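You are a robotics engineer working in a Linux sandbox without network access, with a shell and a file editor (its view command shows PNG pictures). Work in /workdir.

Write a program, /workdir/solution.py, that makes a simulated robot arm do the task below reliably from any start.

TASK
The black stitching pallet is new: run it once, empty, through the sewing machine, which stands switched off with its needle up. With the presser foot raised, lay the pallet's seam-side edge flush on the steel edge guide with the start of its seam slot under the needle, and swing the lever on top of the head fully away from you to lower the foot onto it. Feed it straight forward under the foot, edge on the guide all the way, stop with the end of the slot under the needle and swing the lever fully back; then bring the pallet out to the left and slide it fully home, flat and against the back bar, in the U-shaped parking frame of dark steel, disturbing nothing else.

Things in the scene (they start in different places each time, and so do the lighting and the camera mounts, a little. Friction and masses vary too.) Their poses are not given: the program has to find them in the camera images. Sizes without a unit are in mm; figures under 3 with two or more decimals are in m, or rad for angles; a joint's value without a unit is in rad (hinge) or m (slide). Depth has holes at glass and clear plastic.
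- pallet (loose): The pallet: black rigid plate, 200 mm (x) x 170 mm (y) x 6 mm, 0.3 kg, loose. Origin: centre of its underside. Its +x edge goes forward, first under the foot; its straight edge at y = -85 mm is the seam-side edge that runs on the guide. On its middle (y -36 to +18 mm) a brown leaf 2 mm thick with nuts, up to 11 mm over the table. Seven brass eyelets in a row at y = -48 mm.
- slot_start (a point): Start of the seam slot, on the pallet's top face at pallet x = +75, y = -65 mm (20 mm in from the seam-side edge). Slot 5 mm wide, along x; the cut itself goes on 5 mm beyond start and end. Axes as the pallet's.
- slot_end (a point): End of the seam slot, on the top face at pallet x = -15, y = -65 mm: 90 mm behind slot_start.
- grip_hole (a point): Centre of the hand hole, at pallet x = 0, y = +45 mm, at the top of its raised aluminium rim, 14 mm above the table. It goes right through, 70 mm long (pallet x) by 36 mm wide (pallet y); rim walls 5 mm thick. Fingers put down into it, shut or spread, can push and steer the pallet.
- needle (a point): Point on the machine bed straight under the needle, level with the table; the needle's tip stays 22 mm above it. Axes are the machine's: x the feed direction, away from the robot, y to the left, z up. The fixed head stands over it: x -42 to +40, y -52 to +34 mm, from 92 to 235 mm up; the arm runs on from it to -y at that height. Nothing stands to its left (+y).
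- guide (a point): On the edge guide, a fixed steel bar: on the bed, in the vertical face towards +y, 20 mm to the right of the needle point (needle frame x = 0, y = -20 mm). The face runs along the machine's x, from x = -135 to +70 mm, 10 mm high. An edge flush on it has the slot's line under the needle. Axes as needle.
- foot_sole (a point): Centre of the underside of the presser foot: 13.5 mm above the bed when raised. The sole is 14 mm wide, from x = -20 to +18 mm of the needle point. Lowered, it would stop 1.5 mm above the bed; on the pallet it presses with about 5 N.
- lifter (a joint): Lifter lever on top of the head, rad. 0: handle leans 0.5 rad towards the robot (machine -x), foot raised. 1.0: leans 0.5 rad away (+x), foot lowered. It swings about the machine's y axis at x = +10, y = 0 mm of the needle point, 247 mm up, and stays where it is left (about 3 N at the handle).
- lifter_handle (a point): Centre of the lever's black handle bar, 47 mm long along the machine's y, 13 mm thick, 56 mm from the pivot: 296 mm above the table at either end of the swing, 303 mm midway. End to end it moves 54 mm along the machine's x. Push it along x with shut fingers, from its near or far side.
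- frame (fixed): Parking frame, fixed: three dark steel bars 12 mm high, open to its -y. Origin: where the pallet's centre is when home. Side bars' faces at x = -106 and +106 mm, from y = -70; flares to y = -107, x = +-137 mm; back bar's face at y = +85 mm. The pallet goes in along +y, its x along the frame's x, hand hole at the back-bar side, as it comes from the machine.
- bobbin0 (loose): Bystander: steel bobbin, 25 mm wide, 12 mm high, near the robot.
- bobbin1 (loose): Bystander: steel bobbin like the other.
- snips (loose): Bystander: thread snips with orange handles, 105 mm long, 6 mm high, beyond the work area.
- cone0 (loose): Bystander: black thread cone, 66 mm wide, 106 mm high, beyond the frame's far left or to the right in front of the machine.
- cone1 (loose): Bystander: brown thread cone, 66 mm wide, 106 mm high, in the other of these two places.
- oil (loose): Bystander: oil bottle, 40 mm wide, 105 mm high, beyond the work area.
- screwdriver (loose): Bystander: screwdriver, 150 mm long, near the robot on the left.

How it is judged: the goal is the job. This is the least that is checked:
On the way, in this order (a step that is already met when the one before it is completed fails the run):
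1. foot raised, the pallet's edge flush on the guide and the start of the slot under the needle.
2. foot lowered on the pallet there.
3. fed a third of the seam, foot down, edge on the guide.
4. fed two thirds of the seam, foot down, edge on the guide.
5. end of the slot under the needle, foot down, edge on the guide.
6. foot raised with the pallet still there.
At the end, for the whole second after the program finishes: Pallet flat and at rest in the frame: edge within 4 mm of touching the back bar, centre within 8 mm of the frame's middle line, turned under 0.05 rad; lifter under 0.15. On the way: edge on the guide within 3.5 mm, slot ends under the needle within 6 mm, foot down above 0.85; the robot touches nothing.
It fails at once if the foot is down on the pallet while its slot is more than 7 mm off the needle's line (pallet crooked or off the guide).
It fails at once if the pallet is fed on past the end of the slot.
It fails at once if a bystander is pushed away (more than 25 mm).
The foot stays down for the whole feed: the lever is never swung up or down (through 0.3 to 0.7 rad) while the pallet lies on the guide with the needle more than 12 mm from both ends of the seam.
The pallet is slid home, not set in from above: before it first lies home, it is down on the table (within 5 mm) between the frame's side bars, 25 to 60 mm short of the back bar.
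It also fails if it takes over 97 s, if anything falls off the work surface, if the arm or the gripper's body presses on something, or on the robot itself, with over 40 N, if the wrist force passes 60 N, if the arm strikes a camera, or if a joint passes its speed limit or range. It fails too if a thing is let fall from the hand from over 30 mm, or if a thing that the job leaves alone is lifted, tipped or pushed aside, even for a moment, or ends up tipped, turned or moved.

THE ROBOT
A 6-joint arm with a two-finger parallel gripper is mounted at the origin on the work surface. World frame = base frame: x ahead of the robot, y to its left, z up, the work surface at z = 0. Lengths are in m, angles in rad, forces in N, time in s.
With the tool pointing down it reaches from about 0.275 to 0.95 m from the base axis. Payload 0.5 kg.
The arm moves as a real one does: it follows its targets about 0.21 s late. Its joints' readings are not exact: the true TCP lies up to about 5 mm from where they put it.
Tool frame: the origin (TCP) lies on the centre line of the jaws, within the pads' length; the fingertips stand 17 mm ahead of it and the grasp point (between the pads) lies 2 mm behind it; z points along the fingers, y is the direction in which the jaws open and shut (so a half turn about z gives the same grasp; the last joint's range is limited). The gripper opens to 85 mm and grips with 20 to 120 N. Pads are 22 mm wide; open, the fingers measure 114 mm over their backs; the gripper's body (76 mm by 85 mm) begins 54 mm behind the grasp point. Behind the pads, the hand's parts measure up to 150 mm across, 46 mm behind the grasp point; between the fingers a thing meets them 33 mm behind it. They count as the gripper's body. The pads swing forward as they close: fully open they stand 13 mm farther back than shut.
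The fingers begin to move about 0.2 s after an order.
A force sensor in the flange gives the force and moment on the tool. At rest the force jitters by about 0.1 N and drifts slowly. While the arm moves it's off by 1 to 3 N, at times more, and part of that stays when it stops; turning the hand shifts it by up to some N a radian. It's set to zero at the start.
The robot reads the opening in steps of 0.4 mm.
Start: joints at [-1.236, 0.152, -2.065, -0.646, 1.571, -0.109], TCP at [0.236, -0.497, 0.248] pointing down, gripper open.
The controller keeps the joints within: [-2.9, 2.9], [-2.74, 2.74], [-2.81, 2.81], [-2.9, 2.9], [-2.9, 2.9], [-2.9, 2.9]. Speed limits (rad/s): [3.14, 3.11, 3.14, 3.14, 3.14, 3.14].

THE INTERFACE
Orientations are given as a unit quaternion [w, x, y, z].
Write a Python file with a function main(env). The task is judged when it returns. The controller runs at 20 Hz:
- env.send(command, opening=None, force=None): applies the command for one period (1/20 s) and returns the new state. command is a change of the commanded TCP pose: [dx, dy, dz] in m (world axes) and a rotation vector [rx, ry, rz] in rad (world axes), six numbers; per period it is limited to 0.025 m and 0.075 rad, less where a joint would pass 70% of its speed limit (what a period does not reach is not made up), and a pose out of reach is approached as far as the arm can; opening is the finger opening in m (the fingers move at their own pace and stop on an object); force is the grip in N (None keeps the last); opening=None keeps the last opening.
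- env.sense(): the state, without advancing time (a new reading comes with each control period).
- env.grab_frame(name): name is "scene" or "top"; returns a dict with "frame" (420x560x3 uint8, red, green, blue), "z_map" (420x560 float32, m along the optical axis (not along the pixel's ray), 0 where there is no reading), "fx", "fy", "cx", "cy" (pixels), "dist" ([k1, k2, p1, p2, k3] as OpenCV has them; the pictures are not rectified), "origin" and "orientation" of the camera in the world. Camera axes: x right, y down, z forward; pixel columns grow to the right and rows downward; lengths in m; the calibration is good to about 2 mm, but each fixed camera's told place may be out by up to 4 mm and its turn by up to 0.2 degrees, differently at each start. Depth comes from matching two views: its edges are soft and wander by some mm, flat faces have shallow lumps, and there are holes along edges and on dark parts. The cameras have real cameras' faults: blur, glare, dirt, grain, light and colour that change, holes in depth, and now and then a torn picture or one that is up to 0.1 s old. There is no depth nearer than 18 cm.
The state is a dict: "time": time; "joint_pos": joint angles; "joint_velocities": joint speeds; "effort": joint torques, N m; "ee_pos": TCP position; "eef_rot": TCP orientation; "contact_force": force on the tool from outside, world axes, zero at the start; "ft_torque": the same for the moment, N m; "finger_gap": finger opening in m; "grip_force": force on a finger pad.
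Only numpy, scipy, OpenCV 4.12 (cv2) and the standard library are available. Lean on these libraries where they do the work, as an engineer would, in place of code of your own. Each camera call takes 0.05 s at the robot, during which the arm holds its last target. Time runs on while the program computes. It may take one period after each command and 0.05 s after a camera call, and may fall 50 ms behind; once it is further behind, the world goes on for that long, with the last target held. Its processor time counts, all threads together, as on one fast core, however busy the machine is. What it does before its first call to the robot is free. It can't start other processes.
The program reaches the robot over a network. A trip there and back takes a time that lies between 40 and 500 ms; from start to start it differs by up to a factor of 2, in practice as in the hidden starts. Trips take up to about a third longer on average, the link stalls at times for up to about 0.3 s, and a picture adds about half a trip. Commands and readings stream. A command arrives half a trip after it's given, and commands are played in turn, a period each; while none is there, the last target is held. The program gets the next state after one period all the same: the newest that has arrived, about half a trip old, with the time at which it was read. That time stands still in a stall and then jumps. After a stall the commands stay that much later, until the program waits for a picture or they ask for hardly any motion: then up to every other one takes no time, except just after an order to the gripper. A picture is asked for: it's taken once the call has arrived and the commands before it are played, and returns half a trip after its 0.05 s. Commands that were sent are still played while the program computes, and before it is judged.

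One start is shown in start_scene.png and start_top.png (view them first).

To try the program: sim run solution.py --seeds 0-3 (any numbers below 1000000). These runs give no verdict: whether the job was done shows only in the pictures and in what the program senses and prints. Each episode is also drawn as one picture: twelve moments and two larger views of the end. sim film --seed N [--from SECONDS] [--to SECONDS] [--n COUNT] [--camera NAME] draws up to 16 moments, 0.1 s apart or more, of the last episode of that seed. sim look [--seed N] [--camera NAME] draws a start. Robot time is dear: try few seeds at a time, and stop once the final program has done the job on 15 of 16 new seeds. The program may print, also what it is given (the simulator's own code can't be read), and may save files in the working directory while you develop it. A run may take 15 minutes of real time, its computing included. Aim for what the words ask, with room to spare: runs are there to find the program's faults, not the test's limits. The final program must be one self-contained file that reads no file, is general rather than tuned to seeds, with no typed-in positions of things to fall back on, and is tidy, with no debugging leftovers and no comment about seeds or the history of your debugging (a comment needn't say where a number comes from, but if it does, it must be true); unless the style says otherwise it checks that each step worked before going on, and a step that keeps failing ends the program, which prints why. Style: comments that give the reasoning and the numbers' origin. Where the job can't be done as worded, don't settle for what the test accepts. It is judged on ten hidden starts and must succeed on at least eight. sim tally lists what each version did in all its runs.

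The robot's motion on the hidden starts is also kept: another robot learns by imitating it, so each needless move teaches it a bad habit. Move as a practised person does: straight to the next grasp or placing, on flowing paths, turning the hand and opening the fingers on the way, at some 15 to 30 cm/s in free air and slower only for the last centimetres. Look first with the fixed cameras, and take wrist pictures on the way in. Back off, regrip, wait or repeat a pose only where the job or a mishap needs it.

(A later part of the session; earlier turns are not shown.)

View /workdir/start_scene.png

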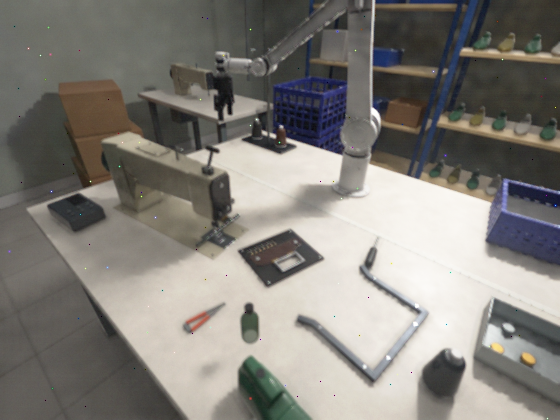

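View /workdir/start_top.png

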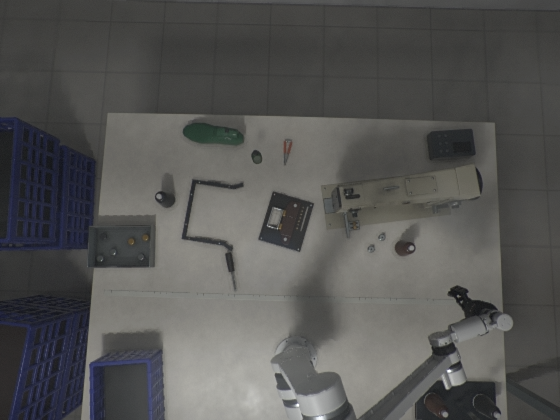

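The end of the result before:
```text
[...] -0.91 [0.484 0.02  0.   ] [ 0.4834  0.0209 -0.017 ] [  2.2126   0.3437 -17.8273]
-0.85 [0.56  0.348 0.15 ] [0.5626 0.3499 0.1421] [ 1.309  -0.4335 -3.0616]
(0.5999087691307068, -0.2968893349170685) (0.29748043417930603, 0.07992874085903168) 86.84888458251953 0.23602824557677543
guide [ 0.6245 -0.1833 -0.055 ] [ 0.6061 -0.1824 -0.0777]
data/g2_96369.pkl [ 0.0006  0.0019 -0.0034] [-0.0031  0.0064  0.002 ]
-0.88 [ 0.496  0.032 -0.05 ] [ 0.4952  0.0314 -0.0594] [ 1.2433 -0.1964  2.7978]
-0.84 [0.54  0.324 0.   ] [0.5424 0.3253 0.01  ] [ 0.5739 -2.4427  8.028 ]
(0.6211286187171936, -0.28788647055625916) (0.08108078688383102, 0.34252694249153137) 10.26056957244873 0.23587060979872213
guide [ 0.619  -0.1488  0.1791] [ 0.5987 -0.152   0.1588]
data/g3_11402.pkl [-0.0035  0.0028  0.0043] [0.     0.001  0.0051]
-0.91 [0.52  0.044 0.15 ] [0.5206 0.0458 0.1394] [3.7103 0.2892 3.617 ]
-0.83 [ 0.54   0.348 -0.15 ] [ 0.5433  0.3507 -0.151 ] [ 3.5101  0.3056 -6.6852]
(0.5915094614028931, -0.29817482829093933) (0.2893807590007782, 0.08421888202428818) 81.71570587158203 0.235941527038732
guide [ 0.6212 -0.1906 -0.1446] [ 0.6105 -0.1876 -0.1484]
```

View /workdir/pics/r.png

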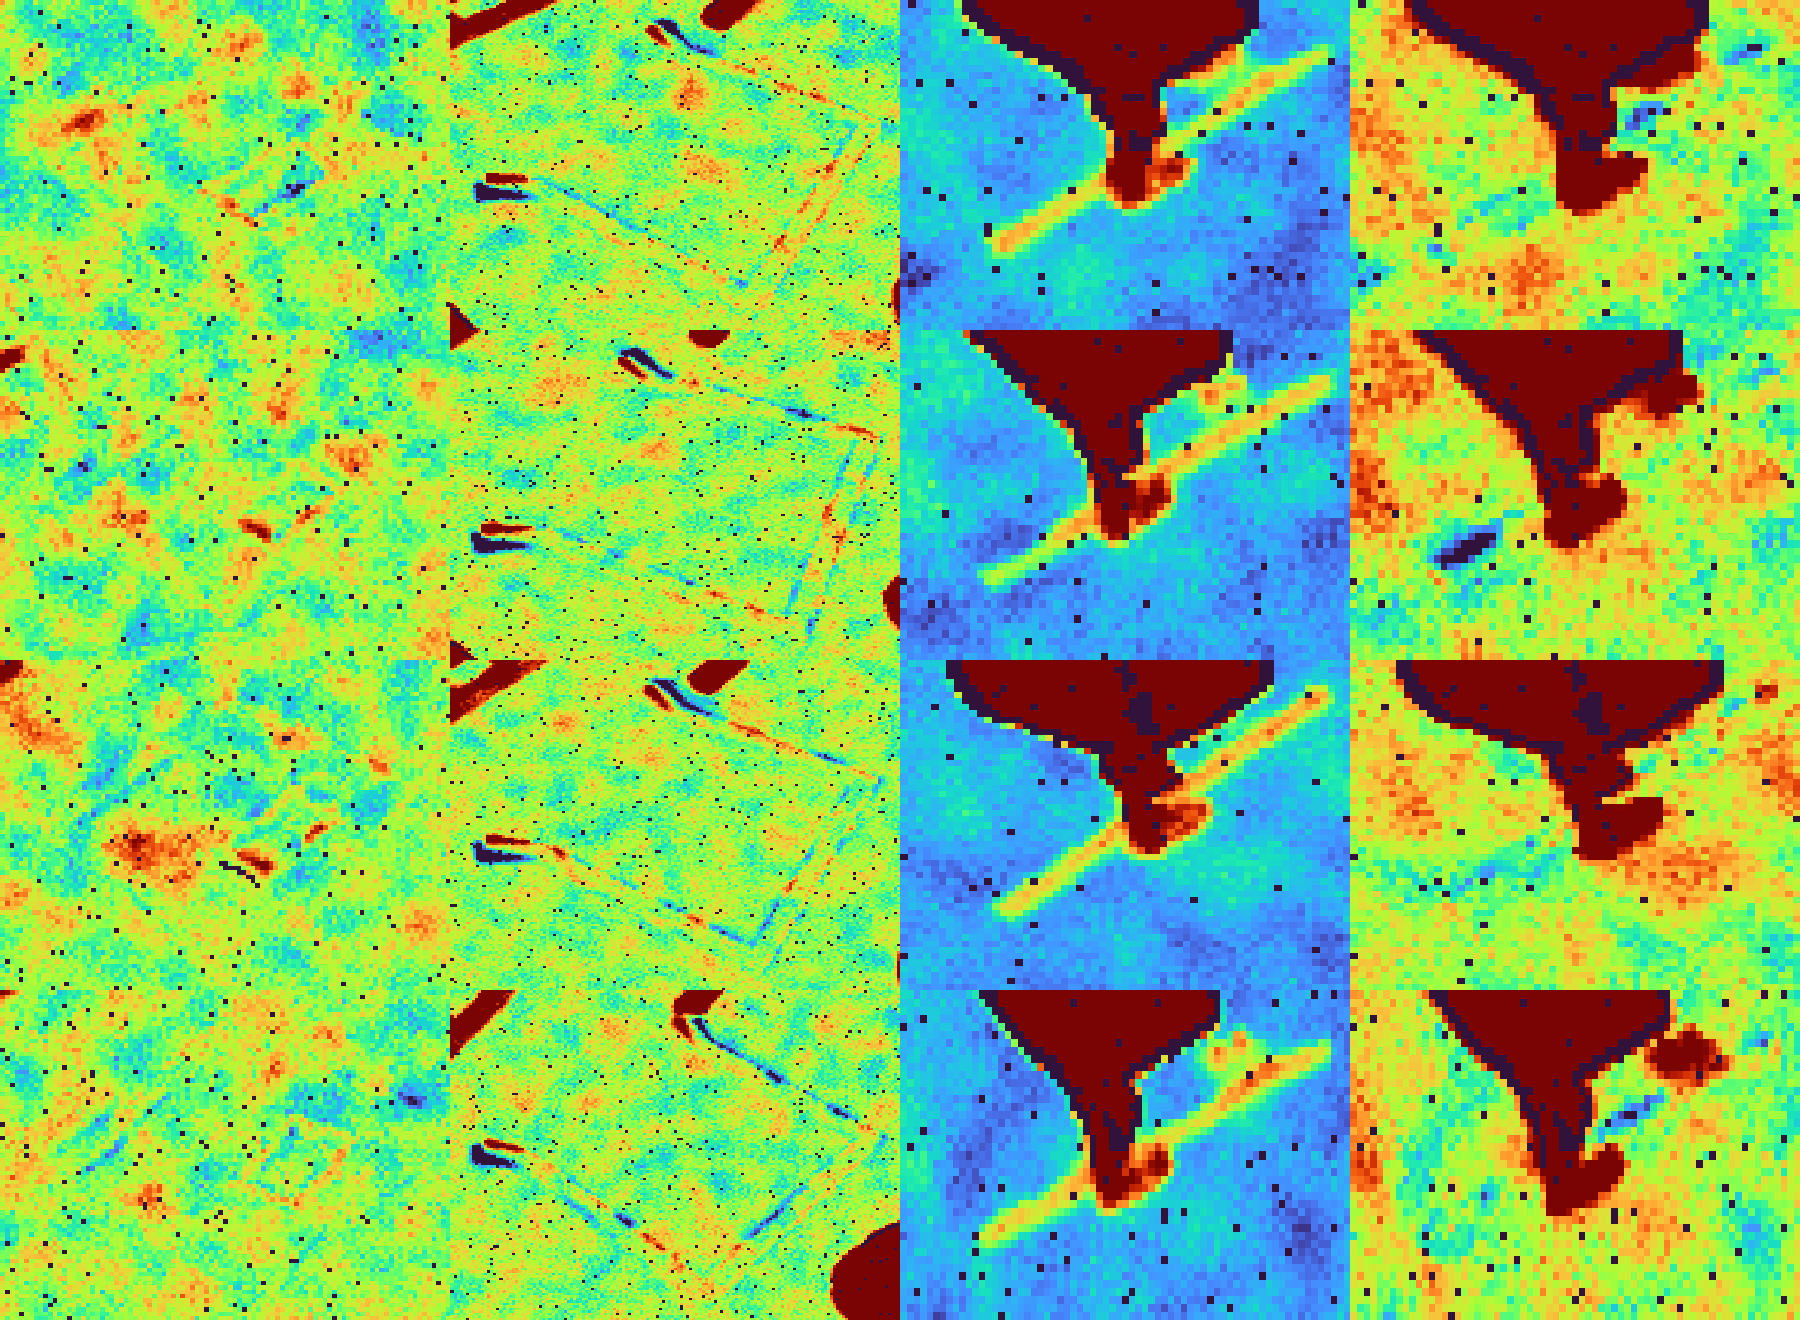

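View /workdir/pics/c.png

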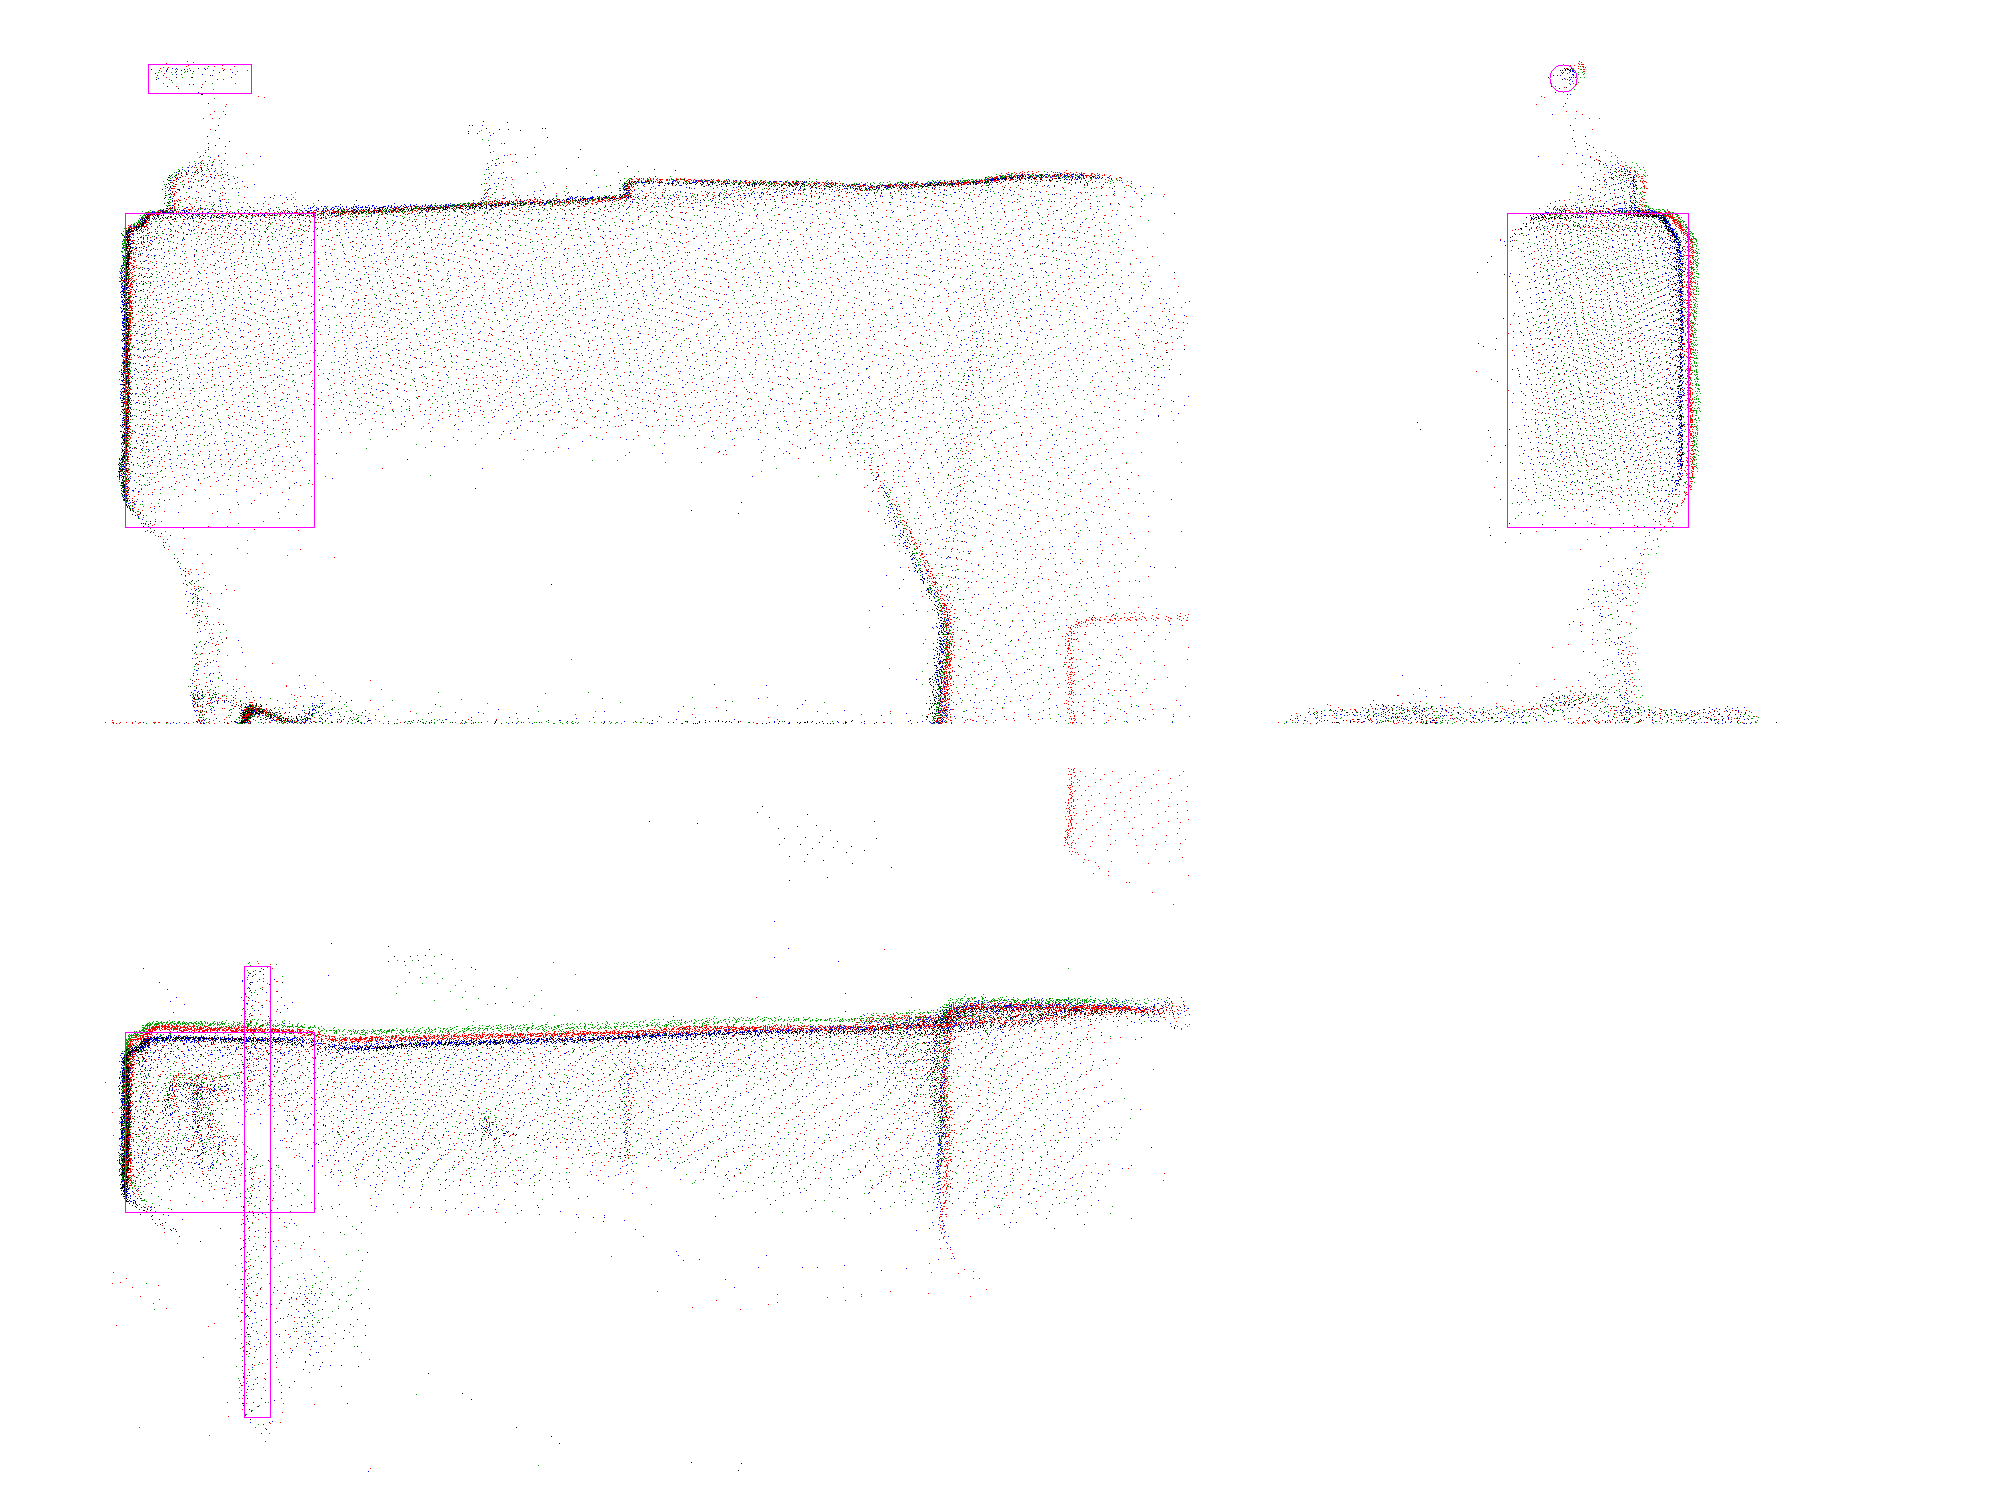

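```bash
cd /workdir; cat >> per.py <<'E'
from scipy.optimize import least_squares
def loc(P,q): return np.c_[(P[:,:2]-q[:2])@rot2(q[2]),P[:,2]]
def machine0(v):
    P=v.P.reshape(-1,3); P=P[(abs(P[:,2]-.17)<.04)&(P[:,0]>.45)&(P[:,0]<.9)&(P[:,1]>-.5)&(P[:,1]<.05)]
    best=None
    for a in np.arange(-.6,.6,.01):
        Q=P[:,:2]@rot2(a); n,e=np.histogram(Q[:,0],np.arange(0,1.2,.002)); n=np.convolve(n,np.ones(3),'same')
        if best is None or n.max()>best[0]: best=(n.max(),a,e[n.argmax()]+.001)
    _,a,x=best; Q=P[:,:2]@rot2(a); y=np.percentile(Q[abs(Q[:,0]-x+.04)<.03,1],70)
    q=np.r_[rot2(a)@[x-.04,y-.034],a]
    for i in range(3):
        Q=loc(P,q)
        A=P[(abs(Q[:,0]-.04)<.008)&(Q[:,1]>-.045)&(Q[:,1]<.015)]
        B=P[(abs(Q[:,1]-.034)<.008)&(abs(Q[:,0])<.022)]
        C=P[(abs(Q[:,0]-.04)<.012)&(Q[:,1]<-.07)&(Q[:,1]>-.28)]
        def r(q):
            c=loc(C,q)
            return np.r_[loc(A,q)[:,0]-.04,loc(B,q)[:,1]-.034,c[:,0]-(ARM[0]+ARM[1]*c[:,1])]
        q=least_squares(r,q,loss='soft_l1',f_scale=.001).x
    return q,A,B,C
ARM=(.0345,-.033)
E
cat > v3.py <<'E'
from per import *
import pickle,glob
np.set_printoptions(precision=4,suppress=True)
rows=[]
for p in sorted(glob.glob("data/g*")):
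    fr=pickle.load(open(p,'rb'))
    v=View([f for n,f in fr if n=="scene"]); t=View([f for n,f in fr if n=="top"])
    q,A,B,C=machine0(v); g=fit(v,GUIDE,q)
    a,b,c=loc(A,q),loc(B,q),loc(C,q)
    print(q,loc(np.array([[*g[:2],0]]),q)[0,:2]*1000,g[2]-q[2],a[:,0].mean(),np.polyfit(a[:,1],a[:,0],1),np.polyfit(b[:,0],b[:,1],1),np.polyfit(c[:,1],c[:,0],1),len(a),len(b),len(c))
    row=[]
    for w in(v,t):
        X,Y=np.meshgrid(np.arange(.1,-.16,-.0005),np.arange(.1,-.4,-.0005),indexing='ij')
        W_=np.dstack([np.dstack([X,Y])@rot2(q[2]).T+q[:2],0*X]); uv=w.proj(W_).astype(np.float32)
        im=cv2.remap(w.rgb[...,::-1].copy(),uv[...,0],uv[...,1],cv2.INTER_CUBIC); im=np.clip(im*200/np.percentile(im,90),0,255).astype(np.uint8)
        for x in np.arange(.1,-.16,-.02):
            for y in np.arange(.1,-.4,-.02): cv2.circle(im,(round((.1-y)*2000),round((.1-x)*2000)),1,(0,0,255),-1)
        cv2.circle(im,(200,200),4,(0,255,0),1)
        row.append(im)
    rows.append(np.hstack(row))
cv2.imwrite("pics/r.png",np.vstack(rows))
E
python3 v3.py
```

View /workdir/pics/r.png

```text
[ 0.5751 -0.1867  0.0316] [ 2.1807 -0.4013] 0.005633478117352396 0.04004218219051984 [0.0091 0.0402] [-0.0074  0.034 ] [-0.0339  0.0343] 272 267 723
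[ 0.6096 -0.1834 -0.0849] [-3.39    0.4997] 0.0038182438699314036 0.04010091162514787 [0.01   0.0402] [0.0134 0.034 ] [-0.0346  0.0342] 197 309 510
[ 0.5997 -0.153   0.1495] [-1.8604  1.1304] 0.007895031499059957 0.04025713251485527 [0.0134 0.0404] [0.0043 0.034 ] [-0.0376  0.0336] 364 286 994
[ 0.607  -0.1876 -0.1505] [1.7748 0.7062] 0.0011103285897672288 0.0399334574162163 [0.0342 0.0404] [-0.0158  0.0341] [-0.0334  0.0343] 150 345 435
```

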